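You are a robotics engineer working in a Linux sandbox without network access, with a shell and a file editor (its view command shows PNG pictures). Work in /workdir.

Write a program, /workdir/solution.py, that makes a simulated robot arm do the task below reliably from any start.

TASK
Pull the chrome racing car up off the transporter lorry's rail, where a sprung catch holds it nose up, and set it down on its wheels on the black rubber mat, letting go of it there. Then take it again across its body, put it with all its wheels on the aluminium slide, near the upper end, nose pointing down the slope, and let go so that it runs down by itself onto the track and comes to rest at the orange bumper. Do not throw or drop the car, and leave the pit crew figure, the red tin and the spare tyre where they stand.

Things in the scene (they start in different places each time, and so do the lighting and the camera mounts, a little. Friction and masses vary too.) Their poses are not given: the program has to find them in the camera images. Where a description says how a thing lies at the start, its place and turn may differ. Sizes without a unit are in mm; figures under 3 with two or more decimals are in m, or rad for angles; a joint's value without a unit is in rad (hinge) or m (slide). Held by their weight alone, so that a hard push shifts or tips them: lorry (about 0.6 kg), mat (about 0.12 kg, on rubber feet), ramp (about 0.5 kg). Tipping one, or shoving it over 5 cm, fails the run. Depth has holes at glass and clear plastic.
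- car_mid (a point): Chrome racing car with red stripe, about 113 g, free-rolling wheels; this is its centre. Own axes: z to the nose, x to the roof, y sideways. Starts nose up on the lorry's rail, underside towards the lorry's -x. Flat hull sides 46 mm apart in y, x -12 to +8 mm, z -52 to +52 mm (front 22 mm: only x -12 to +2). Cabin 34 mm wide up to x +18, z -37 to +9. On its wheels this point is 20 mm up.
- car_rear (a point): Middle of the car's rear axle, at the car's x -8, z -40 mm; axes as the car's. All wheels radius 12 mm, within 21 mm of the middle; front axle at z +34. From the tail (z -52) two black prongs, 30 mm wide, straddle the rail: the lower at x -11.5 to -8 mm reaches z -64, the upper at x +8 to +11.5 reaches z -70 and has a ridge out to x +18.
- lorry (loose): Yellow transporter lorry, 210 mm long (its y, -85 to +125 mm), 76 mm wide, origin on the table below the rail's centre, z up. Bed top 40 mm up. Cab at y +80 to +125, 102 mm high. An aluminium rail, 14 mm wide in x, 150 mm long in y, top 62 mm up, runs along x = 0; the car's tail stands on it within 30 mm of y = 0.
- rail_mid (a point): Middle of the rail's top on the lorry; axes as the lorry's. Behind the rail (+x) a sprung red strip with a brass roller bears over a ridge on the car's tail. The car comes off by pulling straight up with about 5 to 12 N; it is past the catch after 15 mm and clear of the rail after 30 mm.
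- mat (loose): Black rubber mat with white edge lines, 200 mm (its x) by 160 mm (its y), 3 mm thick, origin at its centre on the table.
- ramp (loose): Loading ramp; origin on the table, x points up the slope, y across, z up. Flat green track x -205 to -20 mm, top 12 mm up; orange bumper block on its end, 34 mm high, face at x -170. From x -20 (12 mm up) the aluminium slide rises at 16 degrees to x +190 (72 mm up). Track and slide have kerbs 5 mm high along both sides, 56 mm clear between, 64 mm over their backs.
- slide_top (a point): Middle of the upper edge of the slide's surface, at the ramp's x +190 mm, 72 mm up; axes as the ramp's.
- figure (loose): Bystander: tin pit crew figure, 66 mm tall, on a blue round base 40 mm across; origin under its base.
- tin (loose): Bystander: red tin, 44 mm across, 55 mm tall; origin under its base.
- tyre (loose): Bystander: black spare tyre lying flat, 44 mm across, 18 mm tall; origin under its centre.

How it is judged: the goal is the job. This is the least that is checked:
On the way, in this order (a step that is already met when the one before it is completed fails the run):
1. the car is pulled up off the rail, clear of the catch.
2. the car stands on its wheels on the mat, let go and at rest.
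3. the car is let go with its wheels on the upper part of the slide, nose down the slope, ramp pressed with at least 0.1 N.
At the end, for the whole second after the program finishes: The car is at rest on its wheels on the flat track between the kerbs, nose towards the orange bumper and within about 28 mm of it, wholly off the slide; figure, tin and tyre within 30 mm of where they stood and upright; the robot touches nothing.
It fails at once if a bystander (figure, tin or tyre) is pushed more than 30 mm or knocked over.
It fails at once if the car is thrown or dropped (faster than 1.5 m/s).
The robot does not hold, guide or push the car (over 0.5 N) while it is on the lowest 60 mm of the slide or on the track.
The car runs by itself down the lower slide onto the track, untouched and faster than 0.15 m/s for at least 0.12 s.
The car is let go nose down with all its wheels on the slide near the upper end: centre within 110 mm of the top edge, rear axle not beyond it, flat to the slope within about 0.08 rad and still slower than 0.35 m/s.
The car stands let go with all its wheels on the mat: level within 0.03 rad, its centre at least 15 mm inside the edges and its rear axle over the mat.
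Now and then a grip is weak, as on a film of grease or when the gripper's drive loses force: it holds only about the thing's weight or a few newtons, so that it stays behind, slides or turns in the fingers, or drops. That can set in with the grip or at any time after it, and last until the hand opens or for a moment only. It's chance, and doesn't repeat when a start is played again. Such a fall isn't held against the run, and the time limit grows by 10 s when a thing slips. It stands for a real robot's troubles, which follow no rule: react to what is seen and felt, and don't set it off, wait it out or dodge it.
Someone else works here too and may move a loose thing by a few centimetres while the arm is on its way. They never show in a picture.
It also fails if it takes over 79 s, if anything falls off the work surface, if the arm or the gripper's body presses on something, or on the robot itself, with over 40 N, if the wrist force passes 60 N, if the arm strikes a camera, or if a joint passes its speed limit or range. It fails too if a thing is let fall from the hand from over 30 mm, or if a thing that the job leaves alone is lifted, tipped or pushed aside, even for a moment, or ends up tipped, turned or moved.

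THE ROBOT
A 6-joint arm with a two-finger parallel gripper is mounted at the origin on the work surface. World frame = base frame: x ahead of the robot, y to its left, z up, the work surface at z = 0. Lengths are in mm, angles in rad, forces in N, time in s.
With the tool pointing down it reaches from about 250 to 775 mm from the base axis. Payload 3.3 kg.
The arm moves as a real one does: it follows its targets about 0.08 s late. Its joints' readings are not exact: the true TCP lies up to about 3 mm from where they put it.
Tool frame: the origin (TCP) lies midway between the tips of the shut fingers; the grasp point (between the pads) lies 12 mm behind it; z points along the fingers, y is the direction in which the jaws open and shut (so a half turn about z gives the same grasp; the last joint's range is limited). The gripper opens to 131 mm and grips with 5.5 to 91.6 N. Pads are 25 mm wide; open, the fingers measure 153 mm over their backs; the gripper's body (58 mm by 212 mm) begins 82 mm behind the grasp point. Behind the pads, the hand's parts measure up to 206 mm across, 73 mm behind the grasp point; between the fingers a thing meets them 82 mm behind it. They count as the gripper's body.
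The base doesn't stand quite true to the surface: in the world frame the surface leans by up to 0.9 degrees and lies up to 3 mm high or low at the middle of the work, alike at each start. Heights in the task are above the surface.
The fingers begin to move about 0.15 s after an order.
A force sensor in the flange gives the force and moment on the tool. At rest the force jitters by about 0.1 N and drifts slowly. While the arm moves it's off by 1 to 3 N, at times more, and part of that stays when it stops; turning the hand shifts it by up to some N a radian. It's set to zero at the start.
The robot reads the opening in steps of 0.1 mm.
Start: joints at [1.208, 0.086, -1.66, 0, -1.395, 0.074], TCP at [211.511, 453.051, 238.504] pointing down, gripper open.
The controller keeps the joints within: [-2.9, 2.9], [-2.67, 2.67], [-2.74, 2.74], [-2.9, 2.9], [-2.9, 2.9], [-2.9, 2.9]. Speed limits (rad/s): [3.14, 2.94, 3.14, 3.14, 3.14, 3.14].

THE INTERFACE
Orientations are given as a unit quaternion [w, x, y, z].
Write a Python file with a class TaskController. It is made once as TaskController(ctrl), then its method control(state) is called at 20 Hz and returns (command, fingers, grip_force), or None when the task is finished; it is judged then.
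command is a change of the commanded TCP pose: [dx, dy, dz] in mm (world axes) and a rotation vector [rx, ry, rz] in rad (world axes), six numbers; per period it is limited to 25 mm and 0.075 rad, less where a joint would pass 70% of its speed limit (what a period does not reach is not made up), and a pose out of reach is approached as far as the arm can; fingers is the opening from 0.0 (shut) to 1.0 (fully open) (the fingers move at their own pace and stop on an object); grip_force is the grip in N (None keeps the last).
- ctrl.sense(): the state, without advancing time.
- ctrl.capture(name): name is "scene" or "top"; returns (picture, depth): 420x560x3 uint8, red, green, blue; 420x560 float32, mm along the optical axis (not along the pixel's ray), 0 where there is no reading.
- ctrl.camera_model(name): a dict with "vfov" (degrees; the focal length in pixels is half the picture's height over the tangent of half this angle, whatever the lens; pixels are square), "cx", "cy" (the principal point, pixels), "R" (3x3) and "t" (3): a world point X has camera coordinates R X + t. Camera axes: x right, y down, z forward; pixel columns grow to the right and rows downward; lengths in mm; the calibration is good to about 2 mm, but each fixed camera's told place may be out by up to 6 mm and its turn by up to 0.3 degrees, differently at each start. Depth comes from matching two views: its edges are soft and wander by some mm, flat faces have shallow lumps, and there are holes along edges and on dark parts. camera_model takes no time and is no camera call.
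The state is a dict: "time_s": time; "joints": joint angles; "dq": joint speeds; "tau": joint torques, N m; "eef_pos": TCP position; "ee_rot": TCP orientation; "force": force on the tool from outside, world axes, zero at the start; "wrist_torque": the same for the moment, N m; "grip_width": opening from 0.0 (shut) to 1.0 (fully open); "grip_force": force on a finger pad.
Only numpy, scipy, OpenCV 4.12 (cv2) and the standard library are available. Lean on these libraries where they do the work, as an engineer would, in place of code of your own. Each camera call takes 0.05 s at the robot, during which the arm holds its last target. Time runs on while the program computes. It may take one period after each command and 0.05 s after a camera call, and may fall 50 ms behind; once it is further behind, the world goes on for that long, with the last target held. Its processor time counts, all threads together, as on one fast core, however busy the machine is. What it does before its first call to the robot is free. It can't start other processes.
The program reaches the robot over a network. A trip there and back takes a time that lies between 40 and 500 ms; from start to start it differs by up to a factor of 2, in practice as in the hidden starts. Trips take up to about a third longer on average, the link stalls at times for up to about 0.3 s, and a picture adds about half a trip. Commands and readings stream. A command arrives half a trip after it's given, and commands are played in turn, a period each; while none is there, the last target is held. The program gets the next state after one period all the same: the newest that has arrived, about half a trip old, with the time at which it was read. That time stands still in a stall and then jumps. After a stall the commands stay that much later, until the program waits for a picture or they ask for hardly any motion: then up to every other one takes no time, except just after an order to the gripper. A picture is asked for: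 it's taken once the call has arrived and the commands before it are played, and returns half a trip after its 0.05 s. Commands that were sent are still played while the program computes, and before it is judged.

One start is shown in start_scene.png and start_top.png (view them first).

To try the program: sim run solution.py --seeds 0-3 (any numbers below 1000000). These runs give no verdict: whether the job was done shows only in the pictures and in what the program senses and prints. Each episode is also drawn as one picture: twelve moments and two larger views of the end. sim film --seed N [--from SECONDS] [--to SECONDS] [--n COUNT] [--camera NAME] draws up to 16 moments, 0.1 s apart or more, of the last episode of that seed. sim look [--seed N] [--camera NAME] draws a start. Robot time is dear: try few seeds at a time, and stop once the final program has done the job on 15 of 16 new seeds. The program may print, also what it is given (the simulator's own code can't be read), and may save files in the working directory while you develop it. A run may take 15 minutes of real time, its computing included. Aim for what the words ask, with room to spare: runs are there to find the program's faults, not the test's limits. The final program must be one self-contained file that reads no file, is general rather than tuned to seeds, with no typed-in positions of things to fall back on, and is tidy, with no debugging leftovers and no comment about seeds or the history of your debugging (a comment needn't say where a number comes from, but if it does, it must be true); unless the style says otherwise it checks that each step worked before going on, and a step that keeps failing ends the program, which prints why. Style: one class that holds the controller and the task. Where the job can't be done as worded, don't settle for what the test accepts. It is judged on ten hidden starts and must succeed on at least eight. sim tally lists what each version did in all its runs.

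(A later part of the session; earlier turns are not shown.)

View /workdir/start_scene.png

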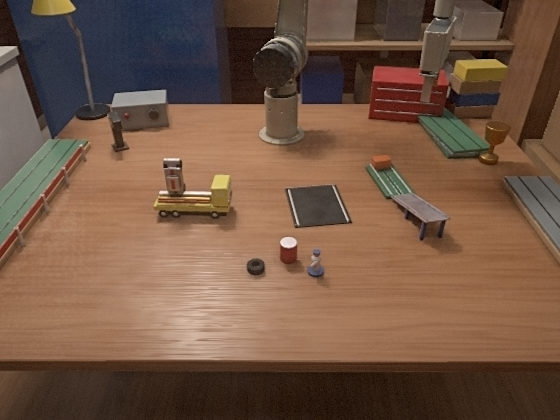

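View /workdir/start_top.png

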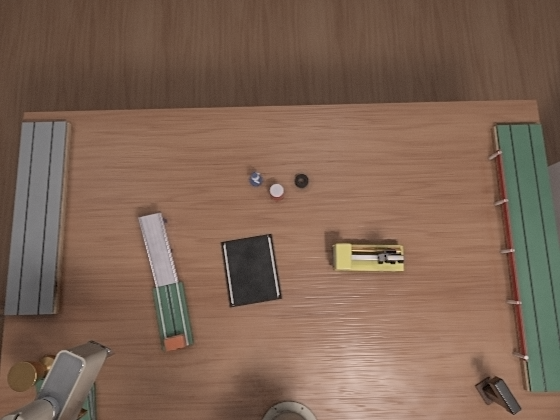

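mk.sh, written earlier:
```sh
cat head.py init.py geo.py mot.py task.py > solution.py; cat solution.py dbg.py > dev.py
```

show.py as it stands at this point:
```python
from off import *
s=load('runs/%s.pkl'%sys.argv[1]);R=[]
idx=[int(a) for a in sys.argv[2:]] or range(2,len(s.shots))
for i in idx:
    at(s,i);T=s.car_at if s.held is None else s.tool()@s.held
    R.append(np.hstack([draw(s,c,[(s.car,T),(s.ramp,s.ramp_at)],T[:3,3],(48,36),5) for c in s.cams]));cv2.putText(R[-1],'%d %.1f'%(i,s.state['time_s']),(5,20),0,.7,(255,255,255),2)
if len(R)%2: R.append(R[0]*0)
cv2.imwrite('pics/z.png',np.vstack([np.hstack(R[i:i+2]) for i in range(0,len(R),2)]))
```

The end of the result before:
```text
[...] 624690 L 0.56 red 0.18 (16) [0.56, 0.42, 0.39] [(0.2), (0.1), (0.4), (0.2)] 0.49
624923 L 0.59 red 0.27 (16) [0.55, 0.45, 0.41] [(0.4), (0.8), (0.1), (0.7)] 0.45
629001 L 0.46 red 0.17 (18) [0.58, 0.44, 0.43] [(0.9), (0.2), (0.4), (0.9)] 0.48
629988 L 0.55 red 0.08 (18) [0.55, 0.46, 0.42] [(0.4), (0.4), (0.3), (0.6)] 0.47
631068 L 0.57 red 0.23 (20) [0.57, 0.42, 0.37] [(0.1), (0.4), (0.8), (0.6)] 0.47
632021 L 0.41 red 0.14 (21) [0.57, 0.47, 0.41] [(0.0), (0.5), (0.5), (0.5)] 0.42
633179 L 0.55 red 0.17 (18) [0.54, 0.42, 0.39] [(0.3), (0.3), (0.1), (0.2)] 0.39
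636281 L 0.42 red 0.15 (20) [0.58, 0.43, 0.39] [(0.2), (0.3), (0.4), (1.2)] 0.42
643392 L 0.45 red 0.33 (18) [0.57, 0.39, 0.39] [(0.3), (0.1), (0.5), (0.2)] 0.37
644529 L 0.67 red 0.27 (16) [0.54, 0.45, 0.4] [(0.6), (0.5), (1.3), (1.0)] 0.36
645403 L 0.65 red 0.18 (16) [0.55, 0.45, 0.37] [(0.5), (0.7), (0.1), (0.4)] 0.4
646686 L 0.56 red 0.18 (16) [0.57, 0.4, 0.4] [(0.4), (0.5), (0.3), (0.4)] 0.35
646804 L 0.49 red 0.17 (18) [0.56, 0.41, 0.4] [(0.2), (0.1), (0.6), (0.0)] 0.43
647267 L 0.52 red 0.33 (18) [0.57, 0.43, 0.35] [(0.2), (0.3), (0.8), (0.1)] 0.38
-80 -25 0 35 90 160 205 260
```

```bash
cd /workdir; sim run solution.py --seeds 100-107
```

```text
seed 100: ran (37.95 s, 0.47 s of it while the program computed)
  peaks (forces smoothed over 0.04 s; joint_speed as a share of its limit): {'wrist_N': 11.55, 'joint_speed': 0.54}
  printed:
    done: the car stands 2 mm from the bumper
seed 101: ran (38.22 s, 0.92 s of it while the program computed)
  peaks (forces smoothed over 0.04 s; joint_speed as a share of its limit): {'wrist_N': 12.84, 'joint_speed': 0.54}
  printed:
    done: the car stands 0 mm from the bumper
seed 102: ran (39.15 s, 0.75 s of it while the program computed)
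  peaks (forces smoothed over 0.04 s; joint_speed as a share of its limit): {'wrist_N': 10.85, 'joint_speed': 0.55}; upsets: ['mat was moved 26 mm at 12.3 s']
  printed:
    done: the car stands 0 mm from the bumper
seed 103: ran (40.58 s, 0.99 s of it while the program computed)
  peaks (forces smoothed over 0.04 s; joint_speed as a share of its limit): {'wrist_N': 8.1, 'joint_speed': 0.54}; upsets: ['mat was moved 18 mm at 2.8 s']
  printed:
    done: the car stands 3 mm from the bumper
seed 104: ran (38.67 s, 0.76 s of it while the program computed)
  peaks (forces smoothed over 0.04 s; joint_speed as a share of its limit): {'wrist_N': 10.05, 'joint_speed': 0.56}
  printed:
    done: the car stands 3 mm from the bumper
seed 105: ran (40.27 s, 0.89 s of it while the program computed)
  peaks (forces smoothed over 0.04 s; joint_speed as a share of its limit): {'wrist_N': 14.16, 'joint_speed': 0.57}; upsets: ['mat was moved 29 mm at 2.7 s']
  printed:
    the car has slipped between the pads
    the car has slipped between the pads
    done: the car stands 0 mm from the bumper
seed 106: ran (38.02 s, 0.66 s of it while the program computed)
  peaks (forces smoothed over 0.04 s; joint_speed as a share of its limit): {'wrist_N': 7.96, 'joint_speed': 0.54}
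  printed:
    done: the car stands 1 mm from the bumper
seed 107: ran (37.63 s, 0.47 s of it while the program computed)
  peaks (forces smoothed over 0.04 s; joint_speed as a share of its limit): {'wrist_N': 13.99, 'joint_speed': 0.56}
  printed:
    done: the car stands 0 mm from the bumper
seed 100 drawn, picture: /workdir/pics/film_47_100.png
seed 101 drawn, picture: /workdir/pics/film_47_101.png
seed 102 drawn, picture: /workdir/pics/film_47_102.png
seed 103 drawn, picture: /workdir/pics/film_47_103.png
seed 104 drawn, picture: /workdir/pics/film_47_104.png
seed 105 drawn, picture: /workdir/pics/film_47_105.png
seed 106 drawn, picture: /workdir/pics/film_47_106.png
seed 107 drawn, picture: /workdir/pics/film_47_107.png
8 run
```

```bash
cd /workdir; sim run solution.py --seeds 108-115 | grep -v "^seed.*drawn"; ls pics | tail -20
```

View /workdir/pics/film_47_105.png

```text
seed 108: ran (40.37 s, 0.82 s of it while the program computed)
  peaks (forces smoothed over 0.04 s; joint_speed as a share of its limit): {'wrist_N': 12.5, 'joint_speed': 0.54}; upsets: ['mat was moved 27 mm at 8.1 s']
  printed:
    the car has slipped between the pads
    done: the car stands 0 mm from the bumper
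seed 109: ran (38.31 s, 0.76 s of it while the program computed)
  peaks (forces smoothed over 0.04 s; joint_speed as a share of its limit): {'wrist_N': 12.03, 'joint_speed': 0.53}
  printed:
    done: the car stands 1 mm from the bumper
seed 110: ran (39.8 s, 0.74 s of it while the program computed)
  peaks (forces smoothed over 0.04 s; joint_speed as a share of its limit): {'wrist_N': 11.75, 'joint_speed': 0.56}
  printed:
    done: the car stands 0 mm from the bumper
seed 111: ran (37.18 s, 0.88 s of it while the program computed)
  peaks (forces smoothed over 0.04 s; joint_speed as a share of its limit): {'wrist_N': 13.62, 'joint_speed': 0.55}
  printed:
    done: the car stands 2 mm from the bumper
seed 112: ran (38.57 s, 0.75 s of it while the program computed)
  peaks (forces smoothed over 0.04 s; joint_speed as a share of its limit): {'wrist_N': 16.3, 'joint_speed': 0.55}
  printed:
    done: the car stands 1 mm from the bumper
seed 113: ran (36.83 s, 0.6 s of it while the program computed)
  peaks (forces smoothed over 0.04 s; joint_speed as a share of its limit): {'wrist_N': 17.0, 'joint_speed': 0.55}
  printed:
    done: the car stands 0 mm from the bumper
seed 114: ran (39.0 s, 0.8 s of it while the program computed)
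  peaks (forces smoothed over 0.04 s; joint_speed as a share of its limit): {'wrist_N': 15.78, 'joint_speed': 0.53}
  printed:
    done: the car stands 0 mm from the bumper
seed 115: ran (38.18 s, 0.9 s of it while the program computed)
  peaks (forces smoothed over 0.04 s; joint_speed as a share of its limit): {'wrist_N': 10.52, 'joint_speed': 0.56}
  printed:
    done: the car stands 0 mm from the bumper
8 run
film_47_102.png
film_47_103.png
film_47_104.png
film_47_105.png
film_47_106.png
film_47_107.png
film_55_108.png
film_55_109.png
film_55_110.png
film_55_111.png
film_55_112.png
film_55_113.png
film_55_114.png
film_55_115.png
film_7_0.png
film_9_0.png
film_9_1.png
part_0_5.png
z.png
z2.png
```

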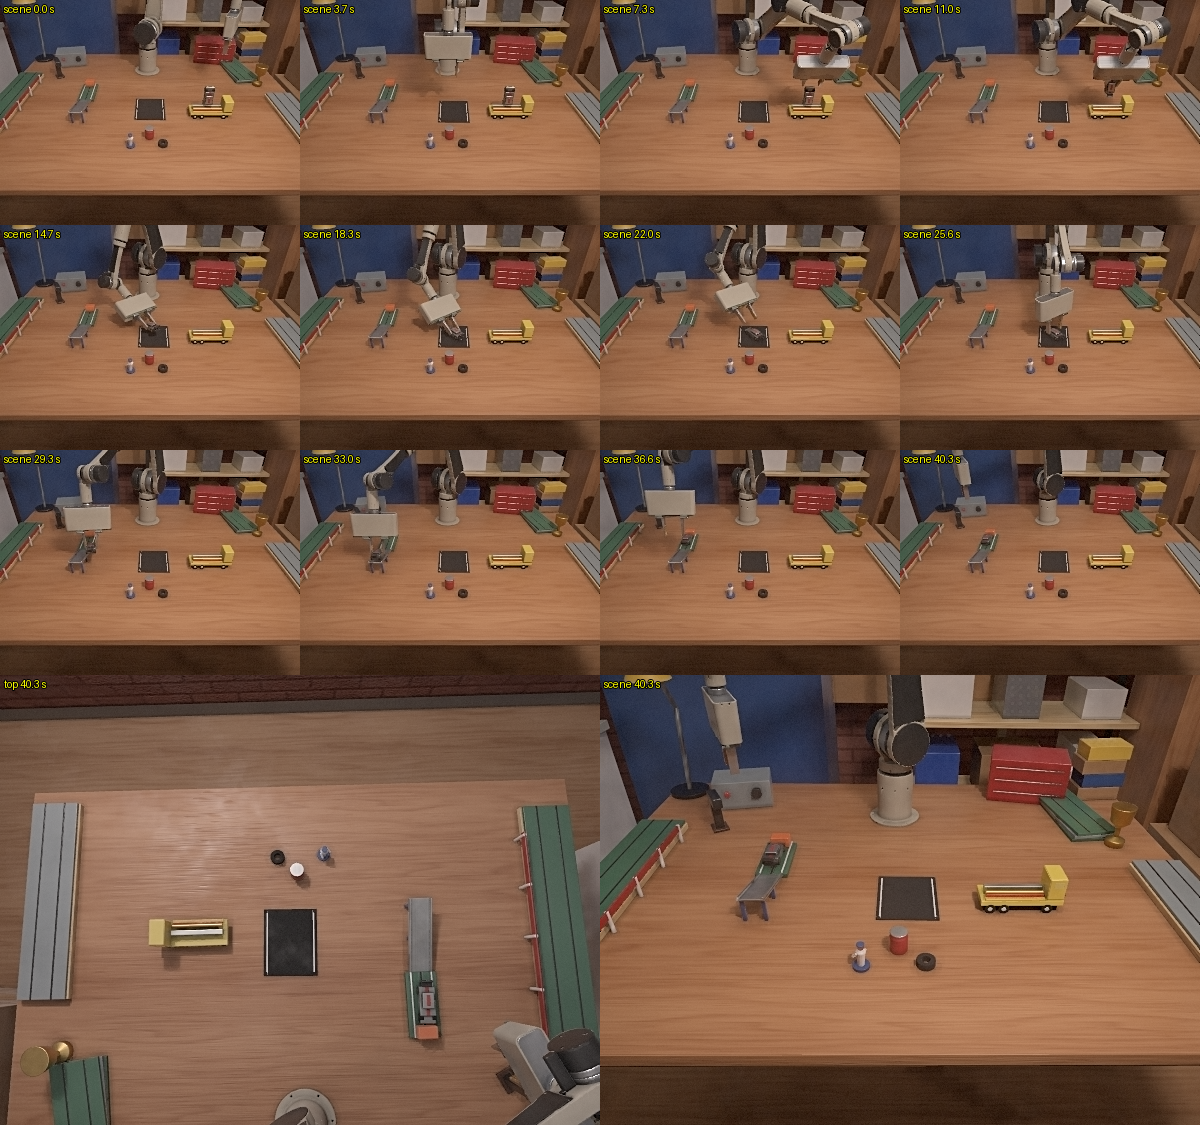

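```bash
cd /workdir; python3 - <<'E'
import cv2,glob,numpy as np,re
fs=sorted(glob.glob('pics/film_*_1[01][0-9].png'),key=lambda f:f[-7:])
T=[]
for f in fs:
    im=cv2.resize(cv2.imread(f)[810:1080,120:490],None,fx=1.35,fy=1.35,interpolation=cv2.INTER_CUBIC);cv2.putText(im,f[-7:-4],(5,22),0,.8,(255,255,255),2);T.append(im)
cv2.imwrite('pics/z.png',np.vstack([np.hstack(T[i:i+4]) for i in range(0,16,4)]))
s=open('solution.py').read()
print('unused:',[n for n in re.findall(r'def (\w+)',s)+re.findall(r'^([A-Z_]+) =',s,re.M) if len(re.findall(r'\b'+n+r'\b',s))<2], len(s.splitlines()))
E
grep -n -i -E "seed|open\(|pickle|debug" solution.py; sed -n 1,85p solution.py; sim tally | tail -8
```

View /workdir/pics/z.png

```text
unused: ['__init__', 'control'] 1136
"""Takes the racing car off the lorry, stands it on the mat and runs it down the ramp.

Poses are 4x4 matrices in the table frame (z = 0 on the work surface), in mm and rad.
Things are modelled as sets of boxes, which are fitted first to the depth points and then
to the colour edges of both cameras. The hand is fitted in the same way, which ties the
cameras to the arm. The task is a generator that yields one command per period.
"""
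import itertools
from types import SimpleNamespace

import cv2
import numpy as np
from scipy.optimize import least_squares
from scipy.spatial import KDTree
from scipy.spatial.transform import Rotation

PERIOD = 0.05
SLOPE = np.radians(16)
X, Y, Z, RX, RY, RZ = range(6)
PLANAR = [X, Y, RZ]
IN_PADS = [X, Z, RY]  # the freedoms of a car between the pads
UP = np.array([0.0, 0.0, 1.0])

# Boxes: (x from, x to, y from, y to, z from, z to) in the thing's own frame.
CAR = [(-12, 8, -23, 23, -52, 30), (-12, 2, -23, 23, 30, 52), (8, 18, -17, 17, -37, 9),
       (8, 11.5, -15, 15, -70, -52), (18, 18.1, -5, 5, -29, 1)]
CAR_TRIM = [(-19, 2, -21, 21, -50, -30), (-19, 2, -21, 21, 24, 44), (-11.5, -8, -15, 15, -64, -52)]
NOSE = np.array([0.0, 0.0, 52.0])
WHEELS = np.array([(-20, y, z) for y in (-21, 21) for z in (-40, 34)], float)
LORRY = [(-38, 38, -85, 125, 24, 40), (-36, 36, 80, 125, 40, 102), (-7, 7, -75, 75, 40, 62)]
LORRY_TRIM = [(-34, 34, -80, 120, 0, 24), (14, 34, -75, 75, 40, 56)]
MAT = [(-100, 100, -80, 80, 2.9, 3)]
TRACK = [(-205, -20, -45, 45, 0, 12), (-205, -170, -28, 28, 12, 46),
         (-170, -20, 28, 32, 16.9, 17), (-170, -20, -32, -28, 16.9, 17)]
BUMPER_FACE = -170.0
SLIDE = [(-218.5, 0, -32, 32, -2, 3)]  # from the top edge, x up the slope
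HAND = [(-24.5, 24.5, -104, 104, -205.5, -94)]  # as the depth shows its tapering body
ARM_END = [(-31, 31, -108, 108, -208, -92), (-45, 45, -45, 45, -400, -208)]
HAND_LID = [(-29, 29, -105, 105, -205.5, -205.4)]

# How the car can lie on a flat floor: its roll, and the height of its centre.
RESTS = [(0, 20), (np.pi, 18), (np.pi / 2, 23), (-np.pi / 2, 23)]
TALLEST = 185.0  # whatever is higher than this is the robot
LAB_WEIGHTS = np.float32([0.4, 1.5, 1.5])  # hue counts for more than light, which shadows change
DEPTH_BLUR = 1.2  # pixels
SEEN = 110.0  # the depth evidence, in pixels, above which the car counts as seen

# The arm: each joint's axis, and the link that follows it.
AXES = np.array([[0, 0, 1], [0, 1, 0], [0, -1, 0], [0, 0, 1], [0, -1, 0], [0, 0, 1]], float)
LINKS = np.array([[0, 13.48, 278.99], [0, 0, 391.76], [0, 0, 472.2],
                  [0, -50.44, 0], [0, 0, 0], [0, 0, 348.3]])
JOINT_RANGE = np.array([2.9, 2.67, 2.74, 2.9, 2.9, 2.9])
JOINT_SPEED = 1.7  # safely under the 70 % of the limits at which commands are cut short
ARM_STIFFNESS = 10.0  # N/mm
FULL_OPENING = 131.0

CAR_WIDTH = 46.0
NARROWEST = 30.0  # the car's width at its prongs
OPENING = 70.0  # clears the car's sides, yet stays off the lorry's cab
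GRIP = 45.0
SOFT_GRIP = 8.0  # lets the car settle on to all its wheels between the pads
HOVER = 25.0  # height from which the car is lowered by feel
SHOW_HAND = (500, 0, 200)  # TCP position at which both cameras see the hand well
ATTEMPTS = 4


class TaskController:
    def __init__(self, ctrl):
        self.ctrl = ctrl
        self.car = self.model(CAR, CAR_TRIM)
        self.lorry = self.model(LORRY, LORRY_TRIM)
        self.mat = self.model(MAT)
        self.slide_top = self.pose(190, 0, 72, ry=-SLOPE)
        self.ramp = self.model(TRACK + SLIDE, frames=[np.eye(4)] * len(TRACK) + [self.slide_top])
        self.hand = self.model(HAND)
        self.arm_end = self.model(ARM_END)
        cv2.cvtColor(np.zeros((1, 1, 3), np.uint8), cv2.COLOR_RGB2Lab)  # builds OpenCV's tables
        self.top = self.scene = self.cams = None

        self.state = ctrl.sense()
        self.joints = np.array(self.state["joints"])
        self.command = self.forward(self.joints)[0]  # commanded TCP pose, in the arm's frame
        self.home = self.command
        self.table = np.eye(4)  # the table frame, in the arm's frame
        self.opening, self.grip = FULL_OPENING, GRIP
version 10, roof.py: 1 runs, on seeds 1; peak wrist force 13 N, highest fall 18 mm, largest shift of a thing to be left alone 0 mm
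version 11, side.py: 1 runs, on seeds 2; peak wrist force 8 N, highest fall 1 mm, largest shift of a thing to be left alone 0 mm
version 12, roof.py: 1 runs, on seeds 1; peak wrist force 13 N, highest fall 23 mm, largest shift of a thing to be left alone 0 mm
version 13, side.py: 1 runs, on seeds 7; peak wrist force 16 N, highest fall 30 mm, largest shift of a thing to be left alone 0 mm
version 14, side.py: 1 runs, on seeds 5; peak wrist force 61 N, highest fall 21 mm, largest shift of a thing to be left alone 33 mm
version 15, side.py: 1 runs, on seeds 5; peak wrist force 10 N, highest fall 25 mm, largest shift of a thing to be left alone 0 mm
version 16, dev.py: 8 runs, on seeds 8,11,14-19; peak wrist force 15 N, highest fall 1 mm, largest shift of a thing to be left alone 0 mm
version 17, solution.py as it stands: 16 runs, on seeds 100-115; peak wrist force 17 N, highest fall 1 mm, largest shift of a thing to be left alone 0 mm
```

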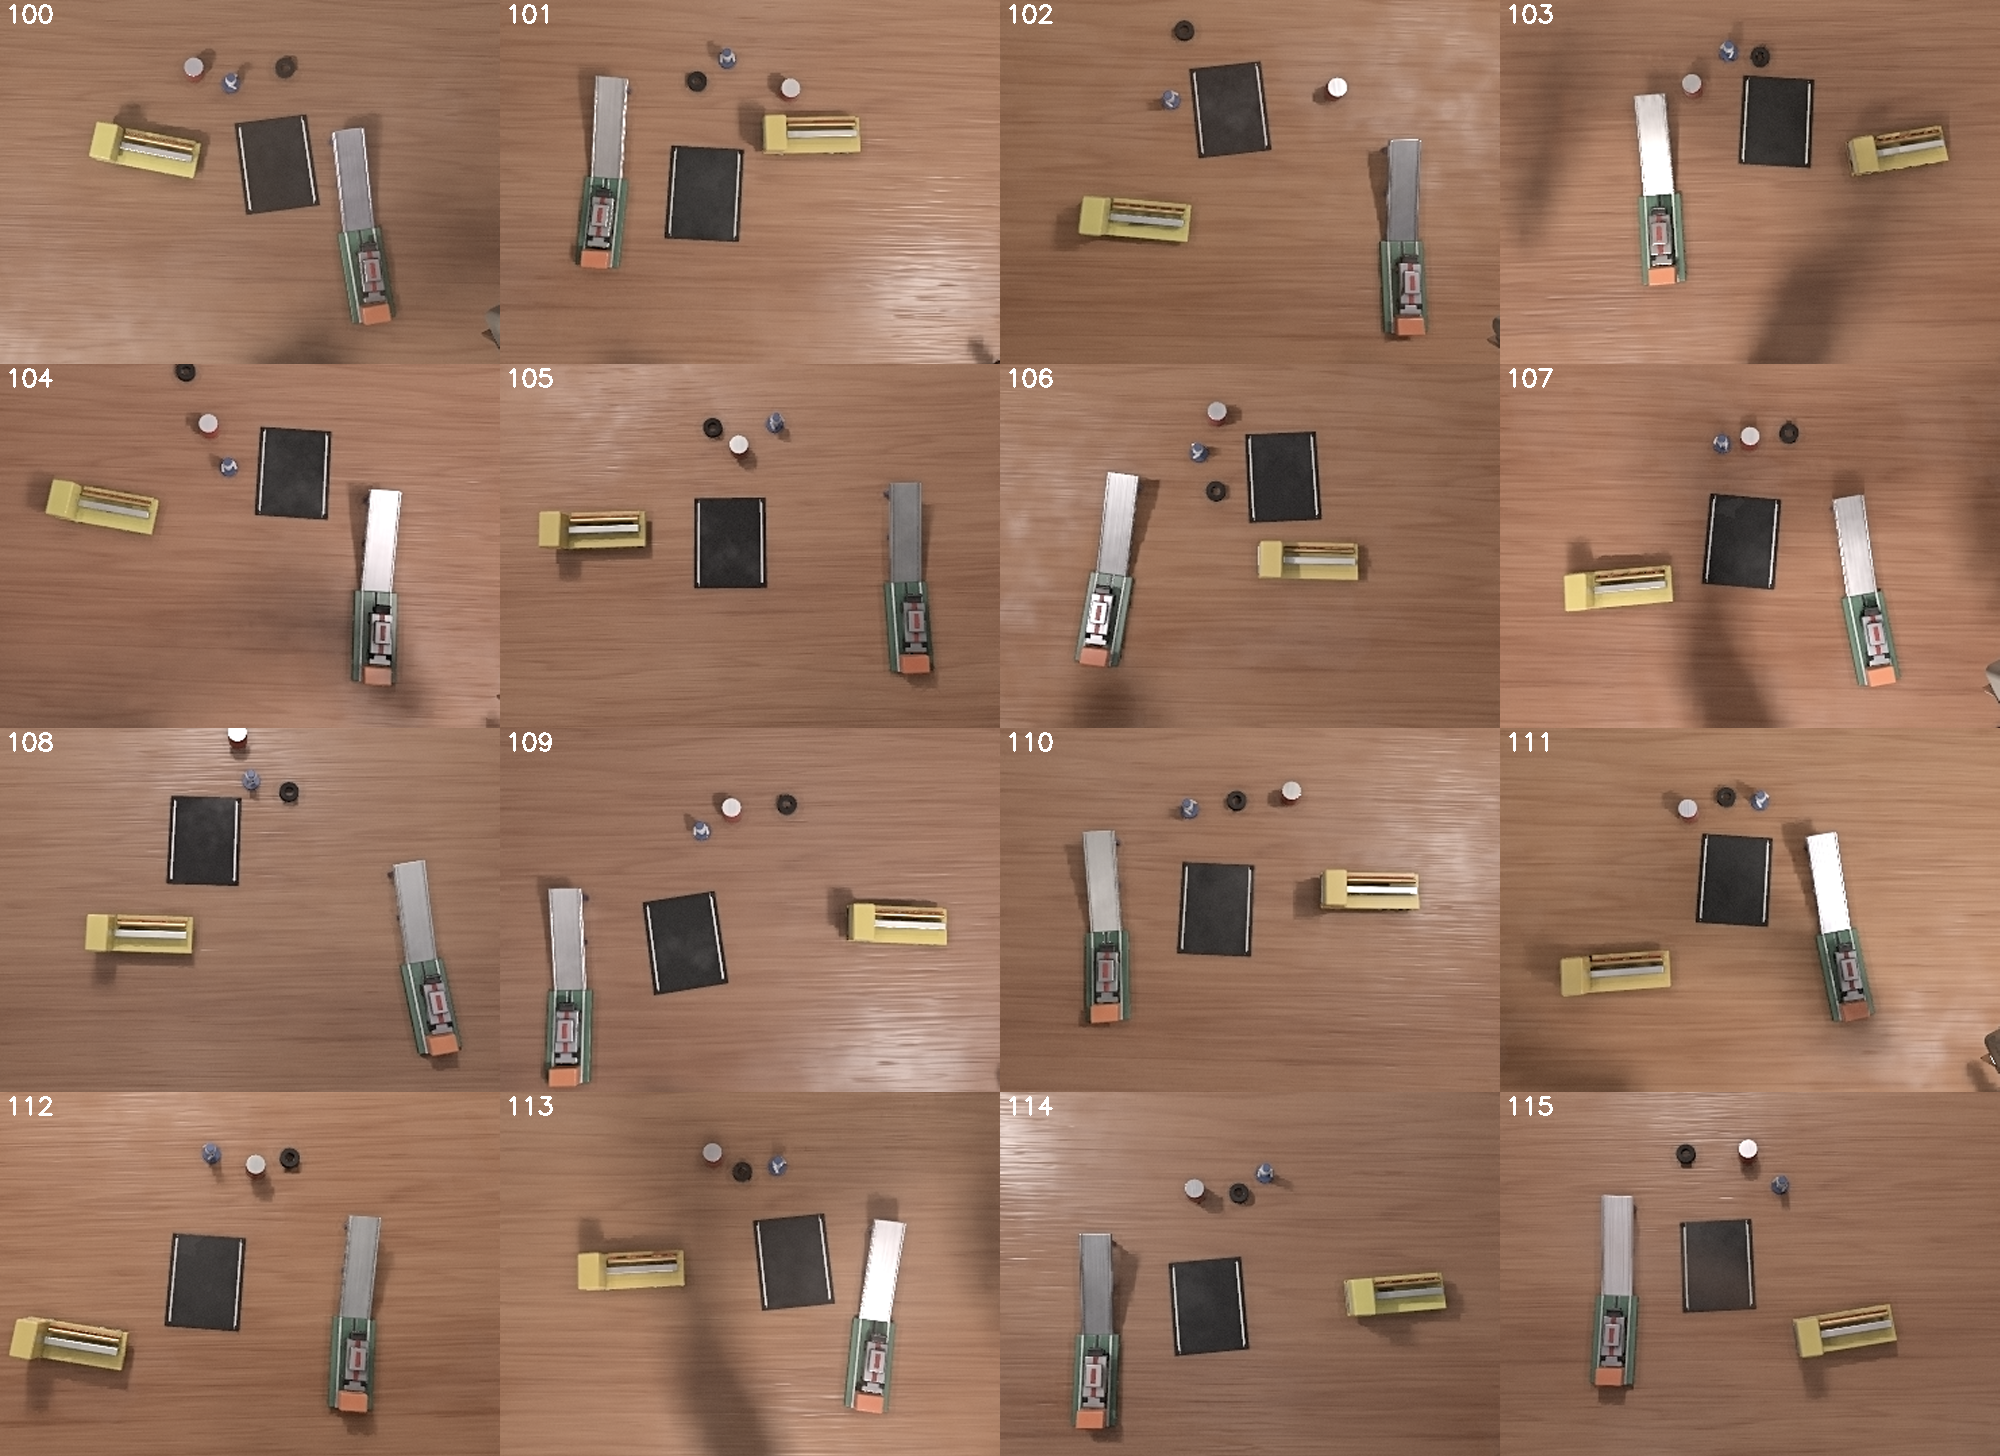

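```bash
cd /workdir; sim tally; mkdir -p dev && mv data runs $(ls *.py | grep -v '^solution.py$') mk.sh dev/; rm -rf __pycache__; ls
```

```text
versions 1-5: 21 runs
version 6, roof.py: 1 runs, on seeds 6; peak wrist force 13 N, highest fall 1 mm, largest shift of a thing to be left alone 0 mm
version 7, side.py: 1 runs, on seeds 10; peak wrist force 10 N, highest fall 11 mm, largest shift of a thing to be left alone 0 mm
version 8, roof.py: 1 runs, on seeds 1; peak wrist force 4 N, highest fall 0 mm, largest shift of a thing to be left alone 0 mm
version 9, side.py: 1 runs, on seeds 4; peak wrist force 10 N, highest fall 13 mm, largest shift of a thing to be left alone 0 mm
version 10, roof.py: 1 runs, on seeds 1; peak wrist force 13 N, highest fall 18 mm, largest shift of a thing to be left alone 0 mm
version 11, side.py: 1 runs, on seeds 2; peak wrist force 8 N, highest fall 1 mm, largest shift of a thing to be left alone 0 mm
version 12, roof.py: 1 runs, on seeds 1; peak wrist force 13 N, highest fall 23 mm, largest shift of a thing to be left alone 0 mm
version 13, side.py: 1 runs, on seeds 7; peak wrist force 16 N, highest fall 30 mm, largest shift of a thing to be left alone 0 mm
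version 14, side.py: 1 runs, on seeds 5; peak wrist force 61 N, highest fall 21 mm, largest shift of a thing to be left alone 33 mm
version 15, side.py: 1 runs, on seeds 5; peak wrist force 10 N, highest fall 25 mm, largest shift of a thing to be left alone 0 mm
version 16, dev.py: 8 runs, on seeds 8,11,14-19; peak wrist force 15 N, highest fall 1 mm, largest shift of a thing to be left alone 0 mm
version 17, solution.py as it stands: 16 runs, on seeds 100-115; peak wrist force 17 N, highest fall 1 mm, largest shift of a thing to be left alone 0 mm
dev
pics
solution.py
start_scene.png
start_top.png
```

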